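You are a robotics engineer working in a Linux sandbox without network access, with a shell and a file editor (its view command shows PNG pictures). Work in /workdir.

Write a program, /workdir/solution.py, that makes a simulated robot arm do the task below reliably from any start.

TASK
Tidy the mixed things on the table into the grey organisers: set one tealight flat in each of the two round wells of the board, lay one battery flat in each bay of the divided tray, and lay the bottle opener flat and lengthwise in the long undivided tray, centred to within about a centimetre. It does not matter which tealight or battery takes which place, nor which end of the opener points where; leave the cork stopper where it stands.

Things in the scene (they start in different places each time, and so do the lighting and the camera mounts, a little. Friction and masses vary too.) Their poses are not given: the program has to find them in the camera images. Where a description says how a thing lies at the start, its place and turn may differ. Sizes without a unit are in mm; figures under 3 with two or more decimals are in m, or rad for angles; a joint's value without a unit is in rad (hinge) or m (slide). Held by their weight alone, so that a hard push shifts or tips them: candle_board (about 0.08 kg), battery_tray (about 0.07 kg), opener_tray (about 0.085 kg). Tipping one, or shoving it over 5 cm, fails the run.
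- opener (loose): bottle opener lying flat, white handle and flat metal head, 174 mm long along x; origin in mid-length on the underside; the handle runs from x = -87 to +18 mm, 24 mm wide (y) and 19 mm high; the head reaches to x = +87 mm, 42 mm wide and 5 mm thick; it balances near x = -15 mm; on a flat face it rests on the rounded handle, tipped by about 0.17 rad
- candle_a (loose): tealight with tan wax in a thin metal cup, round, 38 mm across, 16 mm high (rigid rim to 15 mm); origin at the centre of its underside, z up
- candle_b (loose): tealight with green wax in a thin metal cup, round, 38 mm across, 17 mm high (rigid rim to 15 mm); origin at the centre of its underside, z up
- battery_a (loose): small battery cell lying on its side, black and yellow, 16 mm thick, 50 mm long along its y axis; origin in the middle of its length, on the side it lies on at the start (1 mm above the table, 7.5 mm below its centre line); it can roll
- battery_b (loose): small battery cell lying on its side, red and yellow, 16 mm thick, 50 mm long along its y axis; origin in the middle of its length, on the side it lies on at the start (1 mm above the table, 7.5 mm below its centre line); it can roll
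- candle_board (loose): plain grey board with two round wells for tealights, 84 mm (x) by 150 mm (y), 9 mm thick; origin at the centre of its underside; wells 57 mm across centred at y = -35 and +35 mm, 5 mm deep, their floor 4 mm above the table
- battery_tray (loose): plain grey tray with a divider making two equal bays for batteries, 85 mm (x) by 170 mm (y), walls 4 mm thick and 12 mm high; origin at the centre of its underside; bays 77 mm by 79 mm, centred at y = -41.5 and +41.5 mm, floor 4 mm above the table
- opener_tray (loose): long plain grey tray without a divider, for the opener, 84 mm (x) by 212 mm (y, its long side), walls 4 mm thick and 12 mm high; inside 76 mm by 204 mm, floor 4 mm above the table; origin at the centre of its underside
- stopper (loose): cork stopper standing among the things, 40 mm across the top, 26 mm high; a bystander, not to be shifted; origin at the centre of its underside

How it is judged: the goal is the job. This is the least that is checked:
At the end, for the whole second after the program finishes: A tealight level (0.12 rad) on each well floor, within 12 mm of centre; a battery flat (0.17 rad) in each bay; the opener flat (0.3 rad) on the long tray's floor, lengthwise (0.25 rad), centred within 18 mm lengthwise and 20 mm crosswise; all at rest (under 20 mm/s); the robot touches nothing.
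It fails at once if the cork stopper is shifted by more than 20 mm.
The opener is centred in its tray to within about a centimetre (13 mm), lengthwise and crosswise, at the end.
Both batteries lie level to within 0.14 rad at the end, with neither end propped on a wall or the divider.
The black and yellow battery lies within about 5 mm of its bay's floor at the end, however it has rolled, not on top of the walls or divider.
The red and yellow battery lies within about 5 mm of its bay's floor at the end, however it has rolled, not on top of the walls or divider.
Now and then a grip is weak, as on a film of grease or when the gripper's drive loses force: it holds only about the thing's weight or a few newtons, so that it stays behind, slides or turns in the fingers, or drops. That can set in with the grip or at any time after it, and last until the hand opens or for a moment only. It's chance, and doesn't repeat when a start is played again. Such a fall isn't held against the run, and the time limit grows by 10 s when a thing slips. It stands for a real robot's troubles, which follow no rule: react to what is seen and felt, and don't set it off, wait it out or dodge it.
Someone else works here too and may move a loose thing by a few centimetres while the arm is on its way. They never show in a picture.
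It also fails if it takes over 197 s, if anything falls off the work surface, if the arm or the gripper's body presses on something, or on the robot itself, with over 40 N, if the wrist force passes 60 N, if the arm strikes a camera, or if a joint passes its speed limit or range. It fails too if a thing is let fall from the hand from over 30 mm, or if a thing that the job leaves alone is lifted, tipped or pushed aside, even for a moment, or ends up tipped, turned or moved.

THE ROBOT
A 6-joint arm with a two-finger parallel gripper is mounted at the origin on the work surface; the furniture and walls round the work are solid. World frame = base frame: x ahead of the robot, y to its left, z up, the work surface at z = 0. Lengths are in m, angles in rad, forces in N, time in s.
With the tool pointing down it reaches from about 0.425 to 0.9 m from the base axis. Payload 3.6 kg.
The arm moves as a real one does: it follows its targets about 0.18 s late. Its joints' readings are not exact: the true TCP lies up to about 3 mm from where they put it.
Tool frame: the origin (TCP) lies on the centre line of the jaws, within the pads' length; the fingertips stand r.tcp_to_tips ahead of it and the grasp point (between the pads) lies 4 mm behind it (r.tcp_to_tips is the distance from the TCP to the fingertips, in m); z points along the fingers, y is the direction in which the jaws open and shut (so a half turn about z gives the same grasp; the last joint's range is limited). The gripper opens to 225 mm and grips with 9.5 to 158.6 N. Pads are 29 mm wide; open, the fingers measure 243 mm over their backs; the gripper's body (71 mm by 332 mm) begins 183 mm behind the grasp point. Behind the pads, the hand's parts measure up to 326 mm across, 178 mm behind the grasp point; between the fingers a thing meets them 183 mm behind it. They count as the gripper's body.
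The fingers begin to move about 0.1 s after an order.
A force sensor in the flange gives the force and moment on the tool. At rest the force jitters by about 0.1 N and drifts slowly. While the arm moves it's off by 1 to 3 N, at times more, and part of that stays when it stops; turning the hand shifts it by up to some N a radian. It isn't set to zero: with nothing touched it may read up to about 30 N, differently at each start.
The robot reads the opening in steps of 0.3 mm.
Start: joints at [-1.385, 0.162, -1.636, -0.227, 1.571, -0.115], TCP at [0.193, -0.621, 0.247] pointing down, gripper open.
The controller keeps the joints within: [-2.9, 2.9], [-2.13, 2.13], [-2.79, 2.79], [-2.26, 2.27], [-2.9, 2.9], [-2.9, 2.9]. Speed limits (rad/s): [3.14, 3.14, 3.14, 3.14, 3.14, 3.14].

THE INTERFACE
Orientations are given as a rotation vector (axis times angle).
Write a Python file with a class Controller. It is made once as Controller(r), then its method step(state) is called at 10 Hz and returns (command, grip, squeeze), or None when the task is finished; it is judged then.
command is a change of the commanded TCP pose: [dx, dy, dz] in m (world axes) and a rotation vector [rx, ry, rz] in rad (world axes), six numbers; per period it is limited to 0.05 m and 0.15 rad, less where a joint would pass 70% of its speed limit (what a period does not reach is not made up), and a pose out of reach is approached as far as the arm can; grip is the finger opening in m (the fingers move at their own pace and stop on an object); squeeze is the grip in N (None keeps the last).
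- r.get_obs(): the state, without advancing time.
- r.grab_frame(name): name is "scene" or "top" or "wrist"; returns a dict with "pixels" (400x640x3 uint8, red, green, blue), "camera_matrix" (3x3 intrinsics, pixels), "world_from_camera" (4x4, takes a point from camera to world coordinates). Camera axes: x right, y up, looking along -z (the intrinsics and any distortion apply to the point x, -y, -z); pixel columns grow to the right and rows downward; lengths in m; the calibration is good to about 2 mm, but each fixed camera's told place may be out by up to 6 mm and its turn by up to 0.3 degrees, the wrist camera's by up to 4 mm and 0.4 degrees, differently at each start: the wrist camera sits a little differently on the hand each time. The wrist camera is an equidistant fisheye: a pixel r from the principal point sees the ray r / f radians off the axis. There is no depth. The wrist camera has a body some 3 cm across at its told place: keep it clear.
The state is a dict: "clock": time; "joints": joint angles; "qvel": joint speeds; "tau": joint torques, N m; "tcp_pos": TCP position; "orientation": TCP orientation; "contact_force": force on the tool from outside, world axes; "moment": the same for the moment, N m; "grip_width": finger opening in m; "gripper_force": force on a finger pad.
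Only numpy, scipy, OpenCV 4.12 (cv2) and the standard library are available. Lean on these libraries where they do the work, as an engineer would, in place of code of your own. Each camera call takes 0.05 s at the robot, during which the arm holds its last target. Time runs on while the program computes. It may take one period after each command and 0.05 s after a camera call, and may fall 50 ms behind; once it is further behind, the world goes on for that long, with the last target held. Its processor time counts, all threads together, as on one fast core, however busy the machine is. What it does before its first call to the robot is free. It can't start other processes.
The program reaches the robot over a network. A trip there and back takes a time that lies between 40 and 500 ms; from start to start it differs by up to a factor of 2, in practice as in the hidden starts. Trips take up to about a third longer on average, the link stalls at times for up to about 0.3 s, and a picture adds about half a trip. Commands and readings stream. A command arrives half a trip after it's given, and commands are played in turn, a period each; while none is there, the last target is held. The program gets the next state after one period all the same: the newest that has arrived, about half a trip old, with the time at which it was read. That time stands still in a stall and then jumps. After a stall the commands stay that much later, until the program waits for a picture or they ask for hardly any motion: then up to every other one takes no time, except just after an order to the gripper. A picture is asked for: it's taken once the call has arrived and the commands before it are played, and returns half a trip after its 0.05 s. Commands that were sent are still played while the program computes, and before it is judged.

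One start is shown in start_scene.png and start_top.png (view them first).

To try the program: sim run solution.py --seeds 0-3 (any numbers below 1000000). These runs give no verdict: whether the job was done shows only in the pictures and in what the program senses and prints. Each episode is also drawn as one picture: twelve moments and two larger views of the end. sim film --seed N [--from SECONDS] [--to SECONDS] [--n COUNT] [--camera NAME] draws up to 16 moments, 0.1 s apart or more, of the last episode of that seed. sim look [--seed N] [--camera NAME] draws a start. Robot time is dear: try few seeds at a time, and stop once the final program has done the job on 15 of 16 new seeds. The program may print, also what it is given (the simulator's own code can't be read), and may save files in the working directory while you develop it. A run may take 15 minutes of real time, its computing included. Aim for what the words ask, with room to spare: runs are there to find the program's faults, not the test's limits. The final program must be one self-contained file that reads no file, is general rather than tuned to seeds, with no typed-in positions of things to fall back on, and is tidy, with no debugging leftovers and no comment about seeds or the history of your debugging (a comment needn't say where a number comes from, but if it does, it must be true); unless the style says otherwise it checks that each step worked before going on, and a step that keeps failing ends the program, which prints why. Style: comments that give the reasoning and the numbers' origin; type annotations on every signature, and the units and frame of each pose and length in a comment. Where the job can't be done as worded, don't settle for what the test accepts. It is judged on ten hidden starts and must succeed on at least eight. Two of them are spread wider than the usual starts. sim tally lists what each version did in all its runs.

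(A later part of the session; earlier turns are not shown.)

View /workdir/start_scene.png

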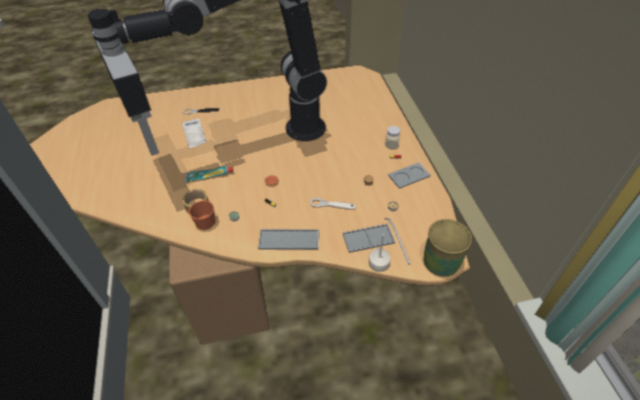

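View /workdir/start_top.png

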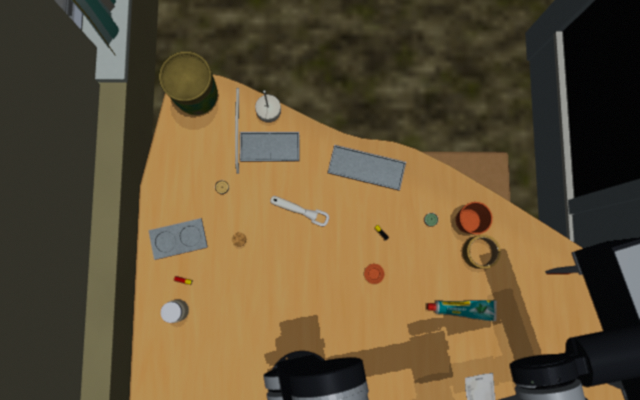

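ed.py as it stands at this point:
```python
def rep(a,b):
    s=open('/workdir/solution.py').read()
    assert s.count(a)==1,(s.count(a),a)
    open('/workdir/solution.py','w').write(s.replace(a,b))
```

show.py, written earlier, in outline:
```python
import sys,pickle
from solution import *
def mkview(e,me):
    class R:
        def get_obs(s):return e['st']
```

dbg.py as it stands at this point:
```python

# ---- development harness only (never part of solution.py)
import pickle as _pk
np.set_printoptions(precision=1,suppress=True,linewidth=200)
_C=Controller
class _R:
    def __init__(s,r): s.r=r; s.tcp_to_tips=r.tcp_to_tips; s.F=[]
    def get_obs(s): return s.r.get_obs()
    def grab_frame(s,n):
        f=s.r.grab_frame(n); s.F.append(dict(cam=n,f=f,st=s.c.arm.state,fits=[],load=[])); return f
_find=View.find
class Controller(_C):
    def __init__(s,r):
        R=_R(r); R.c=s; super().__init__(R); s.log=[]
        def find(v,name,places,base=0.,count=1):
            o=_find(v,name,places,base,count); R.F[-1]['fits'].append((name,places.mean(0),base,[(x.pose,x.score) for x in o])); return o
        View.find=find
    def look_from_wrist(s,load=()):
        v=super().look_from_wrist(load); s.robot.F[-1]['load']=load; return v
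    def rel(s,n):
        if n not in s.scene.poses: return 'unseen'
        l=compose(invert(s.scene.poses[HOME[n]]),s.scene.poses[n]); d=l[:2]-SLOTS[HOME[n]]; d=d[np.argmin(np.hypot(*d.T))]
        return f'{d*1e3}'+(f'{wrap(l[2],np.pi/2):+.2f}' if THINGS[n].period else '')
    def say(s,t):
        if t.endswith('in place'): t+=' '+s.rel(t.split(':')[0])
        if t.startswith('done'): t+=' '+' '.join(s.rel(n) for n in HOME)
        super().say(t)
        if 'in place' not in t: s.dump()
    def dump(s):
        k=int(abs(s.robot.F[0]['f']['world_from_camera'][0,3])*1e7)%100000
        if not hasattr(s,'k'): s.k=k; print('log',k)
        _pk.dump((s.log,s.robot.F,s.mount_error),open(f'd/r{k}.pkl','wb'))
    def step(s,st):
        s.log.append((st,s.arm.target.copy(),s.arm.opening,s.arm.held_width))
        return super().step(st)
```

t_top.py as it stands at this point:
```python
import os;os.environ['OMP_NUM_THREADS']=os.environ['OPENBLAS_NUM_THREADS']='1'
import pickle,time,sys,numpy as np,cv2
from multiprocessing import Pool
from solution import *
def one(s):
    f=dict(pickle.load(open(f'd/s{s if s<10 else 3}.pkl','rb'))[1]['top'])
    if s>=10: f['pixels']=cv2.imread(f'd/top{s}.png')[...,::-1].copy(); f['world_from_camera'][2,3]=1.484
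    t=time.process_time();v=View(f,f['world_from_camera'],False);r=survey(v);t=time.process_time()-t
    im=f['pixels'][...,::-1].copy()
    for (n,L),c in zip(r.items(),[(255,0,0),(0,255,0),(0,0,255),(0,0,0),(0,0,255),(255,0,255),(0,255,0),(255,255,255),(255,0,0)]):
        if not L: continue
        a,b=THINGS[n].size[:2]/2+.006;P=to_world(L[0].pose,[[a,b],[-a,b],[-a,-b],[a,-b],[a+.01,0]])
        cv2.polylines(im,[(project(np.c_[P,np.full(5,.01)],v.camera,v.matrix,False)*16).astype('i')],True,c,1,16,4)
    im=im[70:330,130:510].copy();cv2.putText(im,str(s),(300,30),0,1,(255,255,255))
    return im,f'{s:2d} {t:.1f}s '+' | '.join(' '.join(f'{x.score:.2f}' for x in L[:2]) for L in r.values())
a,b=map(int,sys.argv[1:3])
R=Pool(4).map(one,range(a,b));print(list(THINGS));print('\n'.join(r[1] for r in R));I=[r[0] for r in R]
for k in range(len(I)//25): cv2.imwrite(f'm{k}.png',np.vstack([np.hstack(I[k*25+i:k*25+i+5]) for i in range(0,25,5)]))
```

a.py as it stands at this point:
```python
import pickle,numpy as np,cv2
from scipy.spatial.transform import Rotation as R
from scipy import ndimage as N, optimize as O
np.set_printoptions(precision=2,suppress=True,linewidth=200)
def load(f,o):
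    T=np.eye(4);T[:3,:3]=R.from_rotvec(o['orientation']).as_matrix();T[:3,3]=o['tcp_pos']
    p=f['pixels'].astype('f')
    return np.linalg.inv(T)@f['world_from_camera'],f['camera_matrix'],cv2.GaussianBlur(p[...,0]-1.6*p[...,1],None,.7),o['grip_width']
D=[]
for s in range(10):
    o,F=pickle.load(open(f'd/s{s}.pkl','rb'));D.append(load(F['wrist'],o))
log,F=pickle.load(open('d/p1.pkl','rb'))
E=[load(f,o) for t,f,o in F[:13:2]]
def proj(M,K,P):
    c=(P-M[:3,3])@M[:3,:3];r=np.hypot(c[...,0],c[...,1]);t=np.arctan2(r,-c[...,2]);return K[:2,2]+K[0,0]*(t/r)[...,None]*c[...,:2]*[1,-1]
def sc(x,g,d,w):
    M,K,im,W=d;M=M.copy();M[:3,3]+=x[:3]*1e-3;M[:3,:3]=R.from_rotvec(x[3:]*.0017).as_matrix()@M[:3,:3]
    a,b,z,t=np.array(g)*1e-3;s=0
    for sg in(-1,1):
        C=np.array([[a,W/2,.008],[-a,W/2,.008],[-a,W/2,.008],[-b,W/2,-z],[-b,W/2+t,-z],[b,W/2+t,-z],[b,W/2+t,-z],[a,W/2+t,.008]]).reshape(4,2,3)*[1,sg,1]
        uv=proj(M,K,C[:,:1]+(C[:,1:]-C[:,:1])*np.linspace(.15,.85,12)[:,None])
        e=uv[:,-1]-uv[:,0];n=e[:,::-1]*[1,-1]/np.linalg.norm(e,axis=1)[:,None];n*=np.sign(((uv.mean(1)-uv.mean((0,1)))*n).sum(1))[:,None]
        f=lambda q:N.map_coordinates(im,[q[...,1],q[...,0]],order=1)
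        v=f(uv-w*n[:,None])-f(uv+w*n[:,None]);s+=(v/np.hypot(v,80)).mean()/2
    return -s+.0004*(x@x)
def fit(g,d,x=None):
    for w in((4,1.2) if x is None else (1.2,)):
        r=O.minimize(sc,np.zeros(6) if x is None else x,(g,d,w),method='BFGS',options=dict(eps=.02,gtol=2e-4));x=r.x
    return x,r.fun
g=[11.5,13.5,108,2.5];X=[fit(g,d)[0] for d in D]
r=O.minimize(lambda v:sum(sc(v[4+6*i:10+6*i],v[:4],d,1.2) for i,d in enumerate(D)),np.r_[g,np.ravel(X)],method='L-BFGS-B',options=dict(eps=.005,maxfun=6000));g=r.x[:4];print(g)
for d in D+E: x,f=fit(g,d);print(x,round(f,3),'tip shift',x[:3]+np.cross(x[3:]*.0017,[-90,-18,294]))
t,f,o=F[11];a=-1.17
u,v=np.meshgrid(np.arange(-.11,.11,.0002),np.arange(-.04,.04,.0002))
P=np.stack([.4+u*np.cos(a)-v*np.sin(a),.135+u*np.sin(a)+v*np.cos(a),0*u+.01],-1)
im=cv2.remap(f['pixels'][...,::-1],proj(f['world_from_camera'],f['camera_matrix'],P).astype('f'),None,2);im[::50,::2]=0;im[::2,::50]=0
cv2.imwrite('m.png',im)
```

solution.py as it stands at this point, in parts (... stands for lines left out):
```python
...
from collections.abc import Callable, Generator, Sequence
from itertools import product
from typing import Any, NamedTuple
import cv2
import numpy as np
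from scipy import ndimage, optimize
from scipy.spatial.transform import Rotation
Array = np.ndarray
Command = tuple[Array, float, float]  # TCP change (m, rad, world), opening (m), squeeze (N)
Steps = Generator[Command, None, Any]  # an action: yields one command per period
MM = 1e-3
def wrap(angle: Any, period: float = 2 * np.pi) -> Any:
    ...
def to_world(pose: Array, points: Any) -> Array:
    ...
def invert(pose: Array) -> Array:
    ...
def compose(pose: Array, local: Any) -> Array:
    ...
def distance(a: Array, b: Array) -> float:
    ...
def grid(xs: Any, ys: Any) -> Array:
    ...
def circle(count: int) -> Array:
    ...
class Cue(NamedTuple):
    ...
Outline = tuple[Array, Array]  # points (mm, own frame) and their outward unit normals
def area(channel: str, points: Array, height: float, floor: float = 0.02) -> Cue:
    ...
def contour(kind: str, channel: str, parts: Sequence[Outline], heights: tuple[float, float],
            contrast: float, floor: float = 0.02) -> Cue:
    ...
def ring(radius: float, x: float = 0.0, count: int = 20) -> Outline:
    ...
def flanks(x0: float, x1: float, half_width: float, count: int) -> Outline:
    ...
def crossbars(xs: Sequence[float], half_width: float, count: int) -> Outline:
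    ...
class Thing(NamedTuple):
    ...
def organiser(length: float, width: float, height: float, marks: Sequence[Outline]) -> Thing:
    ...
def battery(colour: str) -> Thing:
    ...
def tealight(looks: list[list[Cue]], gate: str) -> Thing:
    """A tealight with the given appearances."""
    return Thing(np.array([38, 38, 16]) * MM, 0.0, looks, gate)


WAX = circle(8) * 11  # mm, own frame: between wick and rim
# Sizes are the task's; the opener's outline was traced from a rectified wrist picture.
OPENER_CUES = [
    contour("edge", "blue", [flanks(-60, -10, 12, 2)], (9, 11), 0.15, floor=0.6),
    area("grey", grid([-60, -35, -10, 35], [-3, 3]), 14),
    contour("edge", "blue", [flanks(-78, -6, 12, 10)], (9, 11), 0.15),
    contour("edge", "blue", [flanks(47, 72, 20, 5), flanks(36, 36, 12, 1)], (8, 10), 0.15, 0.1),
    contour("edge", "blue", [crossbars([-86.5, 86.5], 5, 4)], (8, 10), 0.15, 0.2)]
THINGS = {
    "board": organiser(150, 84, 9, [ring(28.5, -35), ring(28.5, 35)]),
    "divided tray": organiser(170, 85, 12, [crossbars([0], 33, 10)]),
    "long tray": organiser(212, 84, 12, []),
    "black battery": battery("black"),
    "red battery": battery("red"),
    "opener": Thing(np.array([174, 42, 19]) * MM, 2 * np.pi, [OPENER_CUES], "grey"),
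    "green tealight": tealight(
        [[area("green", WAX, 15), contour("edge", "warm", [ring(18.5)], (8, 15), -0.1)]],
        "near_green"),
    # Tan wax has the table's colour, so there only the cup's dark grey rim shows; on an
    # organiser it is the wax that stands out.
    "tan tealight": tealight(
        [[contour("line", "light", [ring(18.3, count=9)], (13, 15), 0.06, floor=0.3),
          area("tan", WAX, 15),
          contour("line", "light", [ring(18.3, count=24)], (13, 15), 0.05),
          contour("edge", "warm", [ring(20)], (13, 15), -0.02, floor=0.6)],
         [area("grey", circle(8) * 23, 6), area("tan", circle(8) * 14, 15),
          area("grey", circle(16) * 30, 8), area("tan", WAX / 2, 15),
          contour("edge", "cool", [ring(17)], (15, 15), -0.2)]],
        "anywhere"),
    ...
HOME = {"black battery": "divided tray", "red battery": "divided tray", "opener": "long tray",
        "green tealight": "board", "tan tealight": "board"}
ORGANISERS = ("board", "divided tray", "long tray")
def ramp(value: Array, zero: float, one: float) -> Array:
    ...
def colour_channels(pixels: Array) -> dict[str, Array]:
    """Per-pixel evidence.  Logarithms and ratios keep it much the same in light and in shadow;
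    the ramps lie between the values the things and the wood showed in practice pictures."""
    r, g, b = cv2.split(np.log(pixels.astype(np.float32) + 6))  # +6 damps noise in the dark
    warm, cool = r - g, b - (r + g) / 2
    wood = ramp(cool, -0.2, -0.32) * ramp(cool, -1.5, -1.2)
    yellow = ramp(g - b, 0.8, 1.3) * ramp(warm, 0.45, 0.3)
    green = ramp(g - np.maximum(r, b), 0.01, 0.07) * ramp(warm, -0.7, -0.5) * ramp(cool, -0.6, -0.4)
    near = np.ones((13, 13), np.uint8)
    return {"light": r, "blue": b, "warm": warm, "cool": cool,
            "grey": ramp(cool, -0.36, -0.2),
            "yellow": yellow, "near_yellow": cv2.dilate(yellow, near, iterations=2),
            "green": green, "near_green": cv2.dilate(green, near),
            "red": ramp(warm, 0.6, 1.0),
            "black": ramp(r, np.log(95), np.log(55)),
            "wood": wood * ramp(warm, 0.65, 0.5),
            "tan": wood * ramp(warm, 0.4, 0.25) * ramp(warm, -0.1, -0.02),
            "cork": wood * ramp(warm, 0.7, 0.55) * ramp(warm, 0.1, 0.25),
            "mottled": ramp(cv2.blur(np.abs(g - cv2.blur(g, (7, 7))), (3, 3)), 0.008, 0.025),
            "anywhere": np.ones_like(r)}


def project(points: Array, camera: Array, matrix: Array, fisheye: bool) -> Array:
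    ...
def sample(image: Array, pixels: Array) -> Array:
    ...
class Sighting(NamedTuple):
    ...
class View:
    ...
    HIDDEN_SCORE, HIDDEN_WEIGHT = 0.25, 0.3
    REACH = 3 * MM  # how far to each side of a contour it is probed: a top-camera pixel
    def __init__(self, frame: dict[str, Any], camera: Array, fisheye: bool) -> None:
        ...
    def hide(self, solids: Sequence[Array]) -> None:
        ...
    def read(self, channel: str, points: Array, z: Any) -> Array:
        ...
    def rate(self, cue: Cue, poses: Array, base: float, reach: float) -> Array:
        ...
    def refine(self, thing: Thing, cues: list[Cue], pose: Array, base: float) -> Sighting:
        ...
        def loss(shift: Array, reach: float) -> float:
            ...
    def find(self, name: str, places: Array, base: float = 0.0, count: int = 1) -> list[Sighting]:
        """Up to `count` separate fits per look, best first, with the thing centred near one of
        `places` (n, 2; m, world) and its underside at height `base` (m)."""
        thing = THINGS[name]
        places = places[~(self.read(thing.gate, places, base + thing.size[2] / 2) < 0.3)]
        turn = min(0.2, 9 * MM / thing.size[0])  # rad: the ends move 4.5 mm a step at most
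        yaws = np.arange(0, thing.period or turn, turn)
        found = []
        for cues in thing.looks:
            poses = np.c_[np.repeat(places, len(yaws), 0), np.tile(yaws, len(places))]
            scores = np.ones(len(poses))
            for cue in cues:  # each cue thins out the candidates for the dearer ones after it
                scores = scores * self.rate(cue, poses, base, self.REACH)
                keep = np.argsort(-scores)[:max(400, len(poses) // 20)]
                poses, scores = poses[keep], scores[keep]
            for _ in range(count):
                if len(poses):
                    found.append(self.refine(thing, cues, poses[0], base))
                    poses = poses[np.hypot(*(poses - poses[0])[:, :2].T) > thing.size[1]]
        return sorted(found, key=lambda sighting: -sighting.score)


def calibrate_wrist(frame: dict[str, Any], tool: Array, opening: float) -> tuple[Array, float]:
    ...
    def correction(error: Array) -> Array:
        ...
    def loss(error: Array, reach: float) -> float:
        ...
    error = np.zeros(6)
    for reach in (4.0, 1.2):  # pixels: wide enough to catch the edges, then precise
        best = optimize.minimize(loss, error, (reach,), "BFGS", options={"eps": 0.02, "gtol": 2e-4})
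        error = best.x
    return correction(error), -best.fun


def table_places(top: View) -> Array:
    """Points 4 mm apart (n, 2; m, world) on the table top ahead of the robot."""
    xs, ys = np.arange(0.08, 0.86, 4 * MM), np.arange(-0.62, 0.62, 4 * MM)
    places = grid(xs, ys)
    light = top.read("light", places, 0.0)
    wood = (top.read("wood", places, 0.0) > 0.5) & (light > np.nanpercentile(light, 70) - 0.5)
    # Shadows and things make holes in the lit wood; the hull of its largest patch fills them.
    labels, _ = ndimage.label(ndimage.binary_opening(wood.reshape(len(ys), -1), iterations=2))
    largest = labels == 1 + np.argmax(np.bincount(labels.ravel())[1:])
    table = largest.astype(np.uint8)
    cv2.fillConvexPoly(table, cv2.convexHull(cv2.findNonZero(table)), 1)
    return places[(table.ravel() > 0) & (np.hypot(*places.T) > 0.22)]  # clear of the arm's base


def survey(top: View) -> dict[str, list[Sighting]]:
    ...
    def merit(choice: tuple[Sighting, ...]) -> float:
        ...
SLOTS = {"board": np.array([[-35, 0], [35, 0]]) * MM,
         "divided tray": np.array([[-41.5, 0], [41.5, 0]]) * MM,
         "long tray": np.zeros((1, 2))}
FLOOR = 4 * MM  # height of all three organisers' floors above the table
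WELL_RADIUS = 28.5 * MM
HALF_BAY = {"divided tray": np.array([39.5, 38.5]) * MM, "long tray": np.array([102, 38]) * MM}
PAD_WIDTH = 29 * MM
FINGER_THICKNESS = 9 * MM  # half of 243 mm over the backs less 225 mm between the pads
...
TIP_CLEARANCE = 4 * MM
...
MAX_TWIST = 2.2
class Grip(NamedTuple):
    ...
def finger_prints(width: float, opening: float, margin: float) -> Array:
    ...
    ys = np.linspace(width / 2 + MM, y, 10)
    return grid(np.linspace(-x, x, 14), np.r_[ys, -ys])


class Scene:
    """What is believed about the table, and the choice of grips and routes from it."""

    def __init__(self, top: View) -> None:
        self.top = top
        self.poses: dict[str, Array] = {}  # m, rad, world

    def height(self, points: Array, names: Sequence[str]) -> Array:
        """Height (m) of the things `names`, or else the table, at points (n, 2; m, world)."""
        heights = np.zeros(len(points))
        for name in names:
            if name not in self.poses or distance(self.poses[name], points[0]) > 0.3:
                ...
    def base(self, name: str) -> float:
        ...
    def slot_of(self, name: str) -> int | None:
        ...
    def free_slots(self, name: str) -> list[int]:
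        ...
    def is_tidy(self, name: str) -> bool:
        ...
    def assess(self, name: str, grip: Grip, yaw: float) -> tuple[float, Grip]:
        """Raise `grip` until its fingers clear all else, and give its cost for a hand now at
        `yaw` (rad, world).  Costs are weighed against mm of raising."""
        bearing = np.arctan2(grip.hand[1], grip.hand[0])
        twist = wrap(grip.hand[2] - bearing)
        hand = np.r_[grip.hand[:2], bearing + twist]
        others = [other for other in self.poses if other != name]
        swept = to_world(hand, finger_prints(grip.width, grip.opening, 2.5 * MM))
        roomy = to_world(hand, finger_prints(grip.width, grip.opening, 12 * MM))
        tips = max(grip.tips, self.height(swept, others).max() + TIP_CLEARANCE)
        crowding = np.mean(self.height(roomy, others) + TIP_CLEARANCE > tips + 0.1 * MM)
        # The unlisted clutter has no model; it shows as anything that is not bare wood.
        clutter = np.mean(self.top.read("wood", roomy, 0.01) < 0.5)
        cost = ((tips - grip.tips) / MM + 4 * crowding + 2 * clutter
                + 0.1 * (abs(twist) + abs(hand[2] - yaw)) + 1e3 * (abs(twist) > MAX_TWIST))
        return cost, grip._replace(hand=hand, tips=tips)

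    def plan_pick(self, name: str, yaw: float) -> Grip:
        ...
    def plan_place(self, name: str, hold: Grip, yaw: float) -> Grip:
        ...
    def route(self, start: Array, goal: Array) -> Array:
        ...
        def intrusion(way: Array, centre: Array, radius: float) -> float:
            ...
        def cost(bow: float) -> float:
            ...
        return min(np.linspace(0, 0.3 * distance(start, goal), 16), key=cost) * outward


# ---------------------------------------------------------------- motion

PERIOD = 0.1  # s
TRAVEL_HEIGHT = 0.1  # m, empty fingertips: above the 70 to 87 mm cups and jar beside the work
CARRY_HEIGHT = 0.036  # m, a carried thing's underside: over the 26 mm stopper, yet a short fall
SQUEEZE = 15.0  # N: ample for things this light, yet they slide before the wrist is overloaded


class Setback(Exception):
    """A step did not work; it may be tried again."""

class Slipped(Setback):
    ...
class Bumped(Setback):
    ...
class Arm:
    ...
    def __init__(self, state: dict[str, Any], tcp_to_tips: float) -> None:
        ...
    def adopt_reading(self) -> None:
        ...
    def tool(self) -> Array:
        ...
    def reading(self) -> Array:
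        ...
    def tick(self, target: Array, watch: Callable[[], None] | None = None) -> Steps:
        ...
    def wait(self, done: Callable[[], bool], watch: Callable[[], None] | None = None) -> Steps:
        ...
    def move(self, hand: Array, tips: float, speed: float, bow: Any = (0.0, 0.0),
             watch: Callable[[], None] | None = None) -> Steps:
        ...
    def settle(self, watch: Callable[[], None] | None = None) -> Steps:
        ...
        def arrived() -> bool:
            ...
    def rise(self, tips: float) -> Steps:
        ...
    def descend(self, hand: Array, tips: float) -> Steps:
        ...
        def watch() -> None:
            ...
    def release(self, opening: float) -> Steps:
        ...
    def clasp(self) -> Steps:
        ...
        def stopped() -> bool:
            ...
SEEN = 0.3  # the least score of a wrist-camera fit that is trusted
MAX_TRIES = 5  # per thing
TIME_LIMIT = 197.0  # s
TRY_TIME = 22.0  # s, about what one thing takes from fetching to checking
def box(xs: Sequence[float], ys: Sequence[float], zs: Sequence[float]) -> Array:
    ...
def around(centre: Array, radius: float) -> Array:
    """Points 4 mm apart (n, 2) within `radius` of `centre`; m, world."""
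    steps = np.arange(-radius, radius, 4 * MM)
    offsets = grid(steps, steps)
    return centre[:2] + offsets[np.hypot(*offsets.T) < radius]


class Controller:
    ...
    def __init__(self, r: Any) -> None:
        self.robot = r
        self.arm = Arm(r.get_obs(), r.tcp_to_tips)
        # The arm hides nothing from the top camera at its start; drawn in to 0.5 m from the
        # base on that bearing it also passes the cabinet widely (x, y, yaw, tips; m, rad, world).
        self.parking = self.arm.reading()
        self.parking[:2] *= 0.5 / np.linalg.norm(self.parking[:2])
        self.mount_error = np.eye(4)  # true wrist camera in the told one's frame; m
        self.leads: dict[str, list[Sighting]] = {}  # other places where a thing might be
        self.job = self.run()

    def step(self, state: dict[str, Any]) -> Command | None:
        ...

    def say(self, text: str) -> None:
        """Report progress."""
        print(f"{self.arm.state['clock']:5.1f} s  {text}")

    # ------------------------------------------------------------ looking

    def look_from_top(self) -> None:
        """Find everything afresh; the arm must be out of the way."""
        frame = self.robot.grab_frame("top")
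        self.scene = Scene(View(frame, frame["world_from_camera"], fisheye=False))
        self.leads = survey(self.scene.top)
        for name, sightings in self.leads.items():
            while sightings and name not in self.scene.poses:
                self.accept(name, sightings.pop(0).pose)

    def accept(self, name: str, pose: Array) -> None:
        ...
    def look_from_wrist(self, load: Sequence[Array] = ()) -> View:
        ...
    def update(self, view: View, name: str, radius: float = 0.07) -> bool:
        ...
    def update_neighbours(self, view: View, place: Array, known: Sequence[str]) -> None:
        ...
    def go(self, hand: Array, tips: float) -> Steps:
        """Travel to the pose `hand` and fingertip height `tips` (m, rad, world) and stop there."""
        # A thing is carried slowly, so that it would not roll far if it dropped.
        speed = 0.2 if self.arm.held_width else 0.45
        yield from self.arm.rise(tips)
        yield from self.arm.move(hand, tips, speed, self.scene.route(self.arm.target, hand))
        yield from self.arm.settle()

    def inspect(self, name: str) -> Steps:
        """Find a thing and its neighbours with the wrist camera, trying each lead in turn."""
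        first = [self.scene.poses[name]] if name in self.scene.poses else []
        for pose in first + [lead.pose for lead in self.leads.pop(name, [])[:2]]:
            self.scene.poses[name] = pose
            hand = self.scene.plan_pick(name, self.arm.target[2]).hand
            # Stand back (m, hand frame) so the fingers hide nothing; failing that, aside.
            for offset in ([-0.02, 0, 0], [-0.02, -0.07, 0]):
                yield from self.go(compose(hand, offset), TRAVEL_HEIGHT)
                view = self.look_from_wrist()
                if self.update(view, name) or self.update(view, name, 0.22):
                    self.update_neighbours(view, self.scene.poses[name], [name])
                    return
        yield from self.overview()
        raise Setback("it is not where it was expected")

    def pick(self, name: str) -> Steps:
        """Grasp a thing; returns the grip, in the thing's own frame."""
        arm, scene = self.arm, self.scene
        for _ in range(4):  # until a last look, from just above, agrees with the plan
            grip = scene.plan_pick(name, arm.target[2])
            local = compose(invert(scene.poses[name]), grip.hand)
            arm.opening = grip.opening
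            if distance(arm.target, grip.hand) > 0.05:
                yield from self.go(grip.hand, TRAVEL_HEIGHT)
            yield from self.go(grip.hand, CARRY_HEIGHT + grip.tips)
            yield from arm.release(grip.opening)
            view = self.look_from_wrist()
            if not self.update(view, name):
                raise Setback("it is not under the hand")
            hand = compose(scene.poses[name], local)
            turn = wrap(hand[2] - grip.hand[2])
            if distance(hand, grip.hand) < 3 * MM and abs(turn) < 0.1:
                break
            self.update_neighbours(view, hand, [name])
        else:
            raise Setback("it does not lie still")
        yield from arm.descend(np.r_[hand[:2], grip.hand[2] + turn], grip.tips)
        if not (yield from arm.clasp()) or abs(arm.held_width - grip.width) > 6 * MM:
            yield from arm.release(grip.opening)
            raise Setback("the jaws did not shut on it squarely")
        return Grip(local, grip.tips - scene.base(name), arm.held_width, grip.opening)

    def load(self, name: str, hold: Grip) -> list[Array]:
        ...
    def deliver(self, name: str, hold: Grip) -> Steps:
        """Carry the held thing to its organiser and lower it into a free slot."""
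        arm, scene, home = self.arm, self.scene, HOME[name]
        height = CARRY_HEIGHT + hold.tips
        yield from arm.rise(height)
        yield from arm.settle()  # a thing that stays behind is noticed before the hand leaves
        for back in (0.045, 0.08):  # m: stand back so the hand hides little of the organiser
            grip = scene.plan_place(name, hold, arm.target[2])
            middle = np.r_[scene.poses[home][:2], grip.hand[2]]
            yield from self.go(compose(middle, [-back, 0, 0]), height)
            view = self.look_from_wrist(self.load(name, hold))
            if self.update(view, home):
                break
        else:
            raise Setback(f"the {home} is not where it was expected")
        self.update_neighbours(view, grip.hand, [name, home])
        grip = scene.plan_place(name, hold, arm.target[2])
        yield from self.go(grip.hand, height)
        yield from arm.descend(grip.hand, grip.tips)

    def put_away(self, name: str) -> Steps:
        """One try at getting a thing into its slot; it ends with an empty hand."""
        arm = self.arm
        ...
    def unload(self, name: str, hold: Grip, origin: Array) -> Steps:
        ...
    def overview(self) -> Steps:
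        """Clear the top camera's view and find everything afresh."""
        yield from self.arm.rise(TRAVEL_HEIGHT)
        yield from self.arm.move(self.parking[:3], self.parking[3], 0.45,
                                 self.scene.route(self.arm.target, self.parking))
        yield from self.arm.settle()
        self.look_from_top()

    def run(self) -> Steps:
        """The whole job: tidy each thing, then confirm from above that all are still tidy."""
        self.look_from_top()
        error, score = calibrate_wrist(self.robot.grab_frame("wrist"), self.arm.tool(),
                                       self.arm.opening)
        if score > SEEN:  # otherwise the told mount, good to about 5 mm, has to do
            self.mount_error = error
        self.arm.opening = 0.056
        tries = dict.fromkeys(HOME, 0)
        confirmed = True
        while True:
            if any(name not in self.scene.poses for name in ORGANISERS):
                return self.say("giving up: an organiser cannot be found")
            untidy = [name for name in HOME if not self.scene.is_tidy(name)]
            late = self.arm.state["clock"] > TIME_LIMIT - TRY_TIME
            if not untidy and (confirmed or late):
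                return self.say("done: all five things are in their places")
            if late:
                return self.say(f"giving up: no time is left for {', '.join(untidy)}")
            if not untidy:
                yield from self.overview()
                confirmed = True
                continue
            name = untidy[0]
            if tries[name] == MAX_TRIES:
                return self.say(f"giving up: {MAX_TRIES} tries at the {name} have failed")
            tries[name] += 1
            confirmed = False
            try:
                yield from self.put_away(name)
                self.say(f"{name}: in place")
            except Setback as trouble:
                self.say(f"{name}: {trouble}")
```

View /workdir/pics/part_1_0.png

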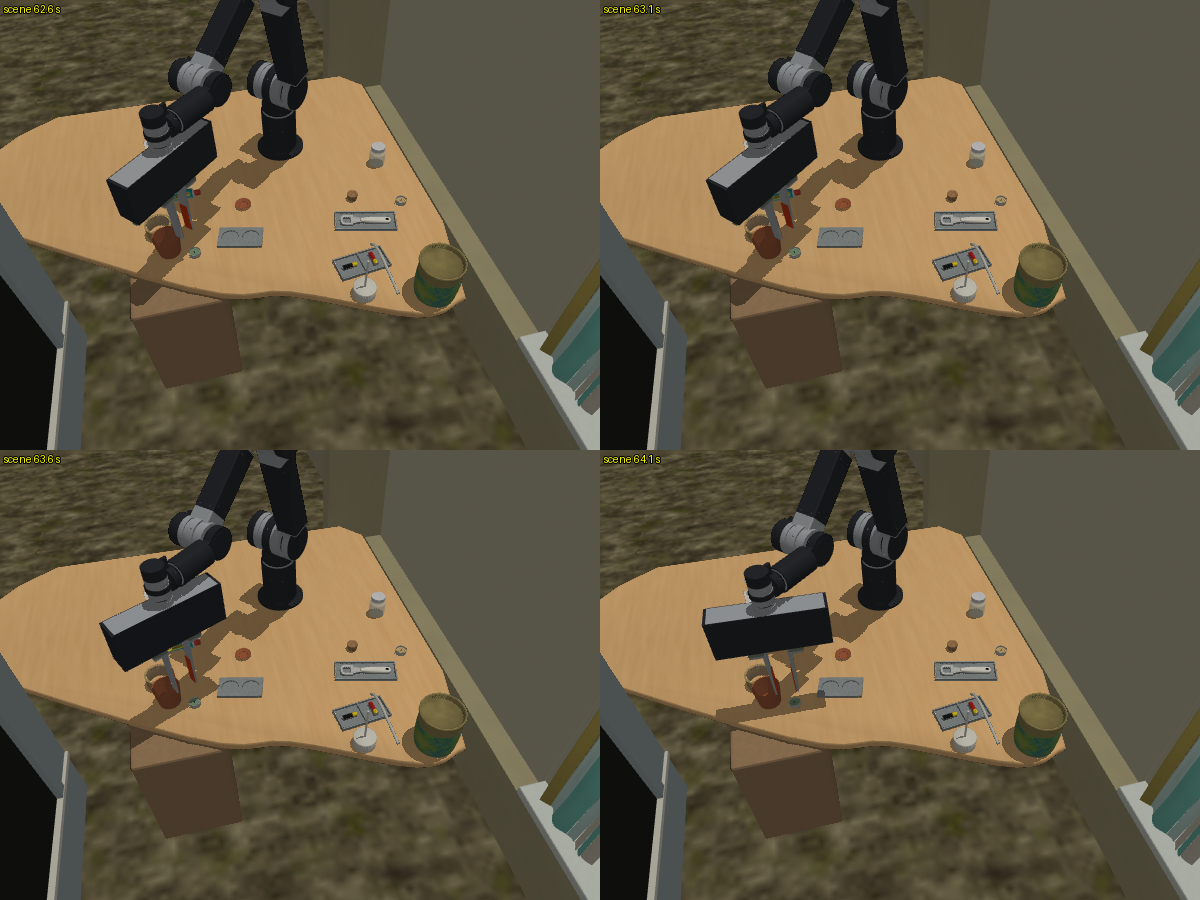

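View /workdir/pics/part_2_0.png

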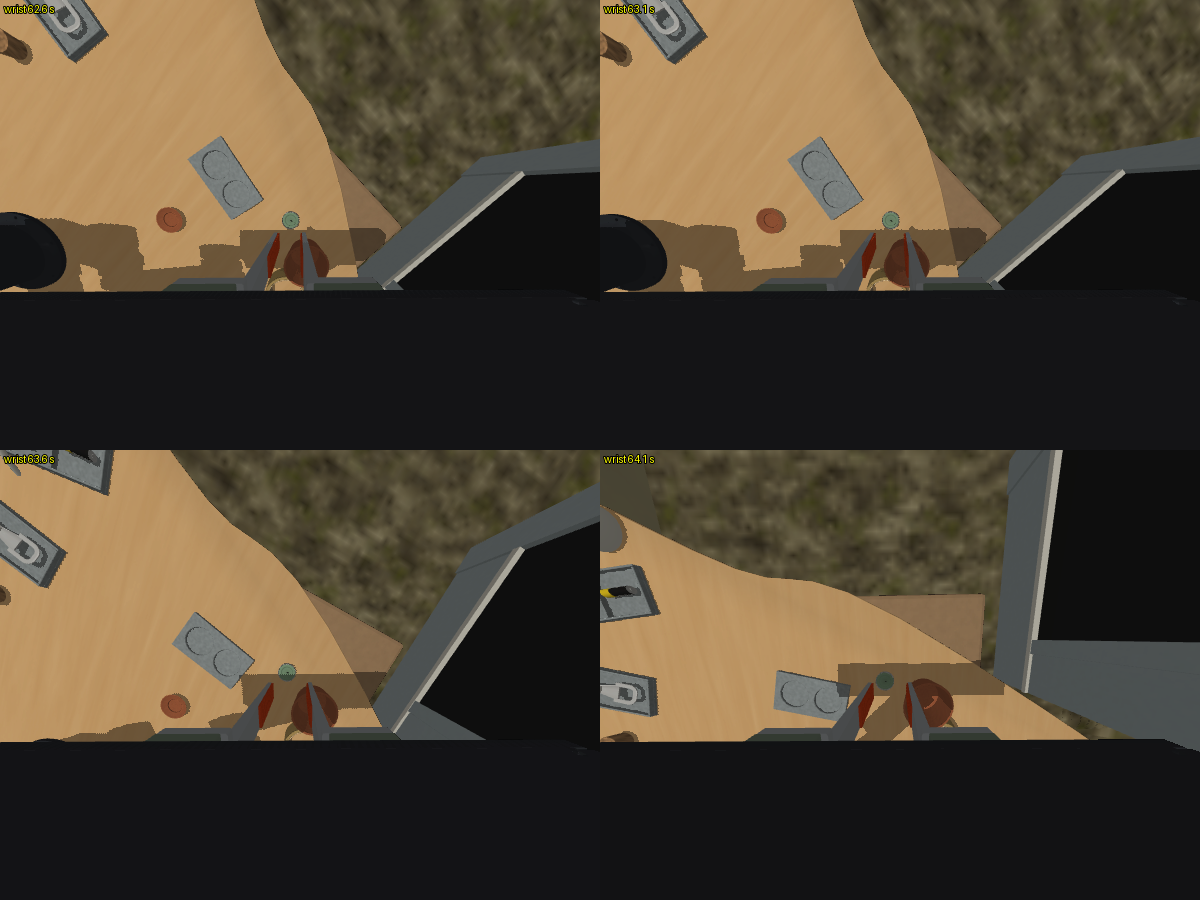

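```bash
cd /workdir; python3 - <<'E'
from ed import rep
# search
rep('''        turn = min(0.2''','''        if not thing.period:  # with no turns to try there is time for the finer grid a rim needs
            places = (places[:, None] + grid([-MM, MM], [-MM, MM])).reshape(-1, 2)
        turn = min(0.2''')
rep("[:max(400, len(poses) // 20)]","[:max(1000, len(poses) // (3 if cue.kind == \"area\" else 15))]")
rep('''                keep = np.argsort(-scores)[:max(1000, len(poses) // (3 if cue.kind == "area" else 15))]
''','''                keep = np.argsort(-scores)[:max(1000, len(poses) // 8)]
                keep = keep[scores[keep] >= 0.2 * scores.max(initial=0)]
''')
rep('''    contour("edge", "blue", [flanks(-60, -10, 12, 2)], (9, 11), 0.15, floor=0.6),
    area("grey", grid([-60, -35, -10, 35], [-3, 3]), 14),
    contour("edge", "blue", [flanks(-78, -6, 12, 10)], (9, 11), 0.15),
    contour("edge", "blue", [flanks(47, 72, 20, 5), flanks(36, 36, 12, 1)], (8, 10), 0.15, 0.1),
    contour("edge", "blue", [crossbars([-86.5, 86.5], 5, 4)], (8, 10), 0.15, 0.2)]''',
'''    contour("edge", "blue", [flanks(-60, -15, 11, 2)], (10, 11), 0.1, floor=0.6),
    contour("edge", "blue", [flanks(-78, -8, 11.3, 10)], (10, 11), 0.1),
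    contour("edge", "blue", [flanks(47, 72, 20, 5), flanks(36, 36, 12, 1)], (8, 10), 0.1, 0.1),
    contour("edge", "blue", [crossbars([-86, 86], 5, 4)], (8, 10), 0.1, floor=0.2),
    area("grey", np.vstack([grid([-60, -35, -10, 35], [-3, 3]), grid([60], [-16, 16])]), 12)]''')
rep('"grey": ramp(cool, -0.36, -0.2),','"grey": ramp(cool, -0.36, -0.2) * ramp(np.abs(warm), 0.4, 0.25),')
rep('''            "mottled": ramp(cv2.blur(np.abs(g - cv2.blur(g, (7, 7))), (3, 3)), 0.008, 0.025),
            "anywhere": np.ones_like(r)}''','''            "mottled": mottled, "near_mottled": cv2.dilate(mottled, near, iterations=2),
            "crevice": cv2.morphologyEx(r, cv2.MORPH_BLACKHAT, near)}''')
rep('''    near = np.ones''','''    mottled = ramp(cv2.blur(np.abs(g - cv2.blur(g, (7, 7))), (3, 3)), 0.008, 0.025)
    near = np.ones''')
rep('        "anywhere"),','        "near_mottled"),')
# clutter
rep('''    def __init__(self, top: View) -> None:
        self.top = top
        self.poses: dict[str, Array] = {}  # m, rad, world
''','''    def __init__(self) -> None:
        self.poses: dict[str, Array] = {}  # m, rad, world
        self.clutter_map = np.zeros((len(MAP_Y), len(MAP_X)))

    def map_clutter(self, top: View) -> None:
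        """Mark the cups, jars and such, which have no model: all that is not a known thing and
        is either not wood-coloured or is narrow and dark, like the wall of the tape roll."""
        places = grid(MAP_X, MAP_Y)
        clutter = np.zeros(len(places), bool)
        for z in (0.0, 0.07):  # m: their heights are unknown, and a cup's rim overhangs its foot
            marks = (top.read("wood", places, z) < 0.5) | (top.read("crevice", places, z) > 0.4)
            behind = places + (places - top.camera[:2, 3]) * z / (top.camera[2, 3] - z)
            for name, pose in self.poses.items():  # 15 mm more takes in a thing's shadow
                reach = THINGS[name].size[:2] / 2 + 15 * MM
                marks &= np.any(np.abs(to_world(invert(pose), behind)) > reach, 1)
            clutter |= marks
        self.clutter_map = ndimage.gaussian_filter(
            clutter.reshape(self.clutter_map.shape).astype(float), 15 * MM / CELL)

    def clutter(self, points: Array) -> float:
        """How near the worst of `points` (n, 2; m, world) is to clutter: 0.5 at its edge,
        nearly 0 from 30 mm away."""
        return float(np.nan_to_num(
            sample(self.clutter_map, (points - [MAP_X[0], MAP_Y[0]]) / CELL)).max())
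''')
rep('''        # The unlisted clutter has no model; it shows as anything that is not bare wood.
        clutter = np.mean(self.top.read("wood", roomy, 0.01) < 0.5)
        cost = ((tips - grip.tips) / MM + 4 * crowding + 2 * clutter
                + 0.1 * (abs(twist) + abs(hand[2] - yaw)) + 1e3 * (abs(twist) > MAX_TWIST))''',
'''        cost = ((tips - grip.tips) / MM + 3 * crowding + 6 * self.clutter(roomy)
                + 0.15 * abs(twist) + 0.2 * abs(hand[2] - yaw) + 1e3 * (abs(twist) > MAX_TWIST))''')
rep('''def table_places(top: View) -> Array:
    """Points 4 mm apart (n, 2; m, world) on the table top ahead of the robot."""
    xs, ys = np.arange(0.08, 0.86, 4 * MM), np.arange(-0.62, 0.62, 4 * MM)
    places = grid(xs, ys)
''','''def table_places(top: View) -> Array:
    """The map's points (n, 2; m, world) that lie on the table top."""
    places = grid(MAP_X, MAP_Y)
''')
rep("reshape(len(ys), -1)","reshape(len(MAP_Y), -1)")
rep('''def ramp(''','''CELL = 4 * MM  # spacing of the places that are searched
# The map (m, world) spans what the top camera sees of the arm's reach, ahead of its base.
MAP_X, MAP_Y = np.arange(0.08, 0.86, CELL), np.arange(-0.62, 0.62, CELL)


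def ramp(''')
rep('''    """Points 4 mm apart (n, 2) within `radius` of `centre`; m, world."""
    steps = np.arange(-radius, radius, 4 * MM)''','''    """Places to search (n, 2) within `radius` of `centre`; m, world."""
    steps = np.arange(-radius, radius, CELL)''')
rep('''    def look_from_top(self) -> None:''','''    def look_from_top(self) -> View:''')
rep('''        self.scene = Scene(View(frame, frame["world_from_camera"], fisheye=False))
        self.leads = survey(self.scene.top)
''','''        view = View(frame, frame["world_from_camera"], fisheye=False)
        self.scene.poses.clear()
        self.leads = survey(view)
''')
rep('''sightings.pop(0).pose)
''','''sightings.pop(0).pose)
        return view
''')
rep('''        self.look_from_top()
        error''','''        self.scene.map_clutter(self.look_from_top())
        error''')
rep('''        self.job =''','''        self.scene = Scene()
        self.job =''')
# motion
rep('''            if distance(arm.target, grip.hand) > 0.05:
                yield from self.go(grip.hand, TRAVEL_HEIGHT)
''','''            if distance(arm.target, grip.hand) > 5 * MM or abs(arm.target[2] - grip.hand[2]) > 0.1:
                yield from self.go(grip.hand, TRAVEL_HEIGHT)  # line up above the clutter first
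''')
rep('''            # Stand back (m, hand frame) so the fingers hide nothing; failing that, aside.
            for offset in ([-0.02, 0, 0], [-0.02, -0.07, 0]):
                yield from self.go(compose(hand, offset), TRAVEL_HEIGHT)
''','''            # From where it will be grasped; if something hides it there, from aside (m, hand frame).
            for aside in (0.0, -0.08):
                trusted = first and pose is first[0] and not aside
                yield from self.go(compose(hand, [0, aside, 0]),
                                   TRAVEL_HEIGHT if trusted else SEARCH_HEIGHT)
''')
rep('''        first = [self''','''        self.arm.opening = LOOK_OPENING
        first = [self''')
rep("        self.arm.opening = 0.056\n","")
rep('''CARRY_HEIGHT =''','''SEARCH_HEIGHT = 0.17  # m, off the beaten track: above the 150 mm tin and spike at the far edge
LOOK_OPENING = 0.056  # m: wide enough for the wrist camera to see a thing between the fingers
CARRY_HEIGHT =''')
rep('''        yield from self.arm.move(hand, tips, speed, self.scene.route(self.arm.target, hand))
''','''        bow = self.scene.route(self.arm.target, hand)
        if self.arm.target[3] > tips and distance(self.arm.target, hand) > 5 * MM:
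            yield from self.arm.move(hand, min(self.arm.target[3], SEARCH_HEIGHT), speed, bow)
            bow = np.zeros(2)  # over first, then straight down
        yield from self.arm.move(hand, tips, speed, bow)
''')
rep('''        for back in (0.045, 0.08):  # m: stand back so the hand hides little of the organiser
            grip = scene.plan_place(name, hold, arm.target[2])
            middle = np.r_[scene.poses[home][:2], grip.hand[2]]
            yield from self.go(compose(middle, [-back, 0, 0]), height)
''','''        grip = scene.plan_place(name, hold, arm.target[2])
        # Stand back to the organiser's rim so that the hand hides little of it; not with the
        # opener, whose end would then stick out among the clutter.
        stand = (grip.hand if name == "opener"
                 else compose(np.r_[scene.poses[home][:2], grip.hand[2]], [-0.045, 0, 0]))
        for tips in (height, TRAVEL_HEIGHT):
            yield from self.go(stand, tips)
''')
s=open('dbg.py').read().replace("if 'in place' not in t: s.dump()","s.dump()");open('dbg.py','w').write(s)
E
cat > t_w.py <<'E'
import os;os.environ['OMP_NUM_THREADS']=os.environ['OPENBLAS_NUM_THREADS']='1'
from show import *
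import time
from multiprocessing import Pool
def one(a):
    k,e,me=a;v=mkview(e,me);out=[];seen=set()
    for n,c,base,L in e['fits']:
        if n in seen: continue
        seen.add(n);t=time.process_time();r=v.find(n,around(c,.07),base);t=time.process_time()-t
        w=v.find(n,around(c,.22),base,3) if n in HOME else []
        fp=max([x.score for x in w if r and distance(x.pose,r[0].pose)>.02],default=0)
        out.append((n,r[0].score if r else 0,L[0][1] if L else 0,fp,t,f"{k}@{e['st']['clock']:.1f}"))
    return out
J=[]
for k in sys.argv[1:]:
    log,F,me=pickle.load(open(f'd/r{k}.pkl','rb'));J+=[(k,e,me) for e in F[2:] if e['cam']=='wrist']
R=sum(Pool(4).map(one,J),[])
for n in THINGS:
    L=sorted([r for r in R if r[0]==n],key=lambda r:r[1])
    if L: print(n,len(L),f't {np.mean([r[4] for r in L]):.2f} med {L[len(L)//2][1]:.2f}\n   low',' '.join(f'{r[1]:.2f}({r[2]:.2f}){r[5]}' for r in L[:5]),'\n   false',' '.join(f'{r[3]:.2f}:{r[5]}' for r in sorted(L,key=lambda r:-r[3])[:3]))
E
python3 t_w.py 82153 19434
cat > t_c.py <<'E'
from show import *
I=[]
for s in (0,2,5,7):
    f=pickle.load(open(f'd/s{s}.pkl','rb'))[1]['top'];v=View(f,f['world_from_camera'],False);S=Scene();S.poses={n:L[0].pose for n,L in survey(v).items()};S.map_clutter(v)
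    P=grid(np.arange(.08,.86,.0013333),np.arange(-.62,.62,.0013333)).reshape(931,-1,2)
    im=cv2.remap(f['pixels'][...,::-1],project(np.dstack([P,0*P[...,0]]),v.camera,v.matrix,False).astype('f'),None,1)
    im[...,0]=np.clip(im[...,0]+cv2.resize(S.clutter_map,im.shape[1::-1])*400,0,255)
    for n in HOME:
        g=S.plan_pick(n,0)
        for q in to_world(g.hand,finger_prints(g.width,g.opening,0)): im[int((q[1]+.62)*750),int((q[0]-.08)*750)]=(0,0,255)
    I.append(im.transpose(1,0,2)[::-1,::-1])
cv2.imwrite('m.png',np.vstack([np.hstack(I[:2]),np.hstack(I[2:])]))
E
python3 t_c.py
```

View /workdir/m.png

```text
board 10 t 0.07 med 0.57
   low 0.47(0.47)82153@147.2 0.49(0.49)19434@96.0 0.52(0.52)19434@30.5 0.52(0.52)82153@82.4 0.54(0.54)19434@83.0 
   false 0.00:82153@147.2 0.00:19434@96.0 0.00:19434@30.5
divided tray 12 t 0.09 med 0.47
   low 0.41(0.41)19434@46.4 0.42(0.42)82153@23.9 0.44(0.44)82153@41.5 0.45(0.45)19434@40.8 0.45(0.45)19434@22.0 
   false 0.00:19434@46.4 0.00:82153@23.9 0.00:82153@41.5
long tray 12 t 0.10 med 0.69
   low 0.31(0.31)19434@30.5 0.36(0.36)19434@96.0 0.53(0.53)19434@63.6 0.54(0.54)82153@55.6 0.61(0.61)19434@57.9 
   false 0.00:19434@30.5 0.00:19434@96.0 0.00:19434@63.6
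black battery 11 t 0.02 med 0.72
   low 0.22(0.22)19434@46.4 0.30(0.30)19434@8.0 0.39(0.39)19434@40.8 0.49(0.49)19434@27.5 0.61(0.61)19434@9.9 
   false 0.18:82153@6.7 0.16:19434@46.4 0.00:19434@8.0
red battery 6 t 0.02 med 0.91
   low 0.84(0.84)19434@46.4 0.87(0.87)19434@30.5 0.90(0.90)82153@41.5 0.91(0.91)82153@26.7 0.91(0.91)19434@32.6 
   false 0.00:19434@46.4 0.00:19434@30.5 0.00:82153@41.5
opener 24 t 0.16 med 0.50
   low 0.02(0.02)82153@17.8 0.04(0.24)82153@107.4 0.04(0.03)82153@35.4 0.05(0.04)82153@41.5 0.05(0.04)82153@23.9 
   false 0.22:82153@35.4 0.20:82153@41.5 0.20:82153@98.5
green tealight 10 t 0.01 med 0.85
   low 0.75(0.75)19434@83.0 0.78(0.78)82153@88.2 0.80(0.80)19434@101.0 0.82(0.82)19434@96.0 0.84(0.84)82153@147.2 
   false 0.00:19434@83.0 0.00:82153@88.2 0.00:19434@101.0
tan tealight 15 t 0.04 med 0.84
   low 0.68(0.68)19434@67.6 0.71(0.71)82153@91.5 0.77(0.77)82153@114.1 0.78(0.78)19434@86.0 0.81(0.04)82153@130.0 
   false 0.13:82153@114.1 0.11:82153@116.6 0.11:82153@121.7
stopper 5 t 0.02 med 0.36
   low 0.35(0.36)19434@9.9 0.36(0.36)19434@63.6 0.36(0.36)82153@88.2 0.50(0.50)82153@45.3 0.66(0.66)19434@57.9 
   false 0.00:19434@9.9 0.00:19434@63.6 0.00:82153@88.2
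```

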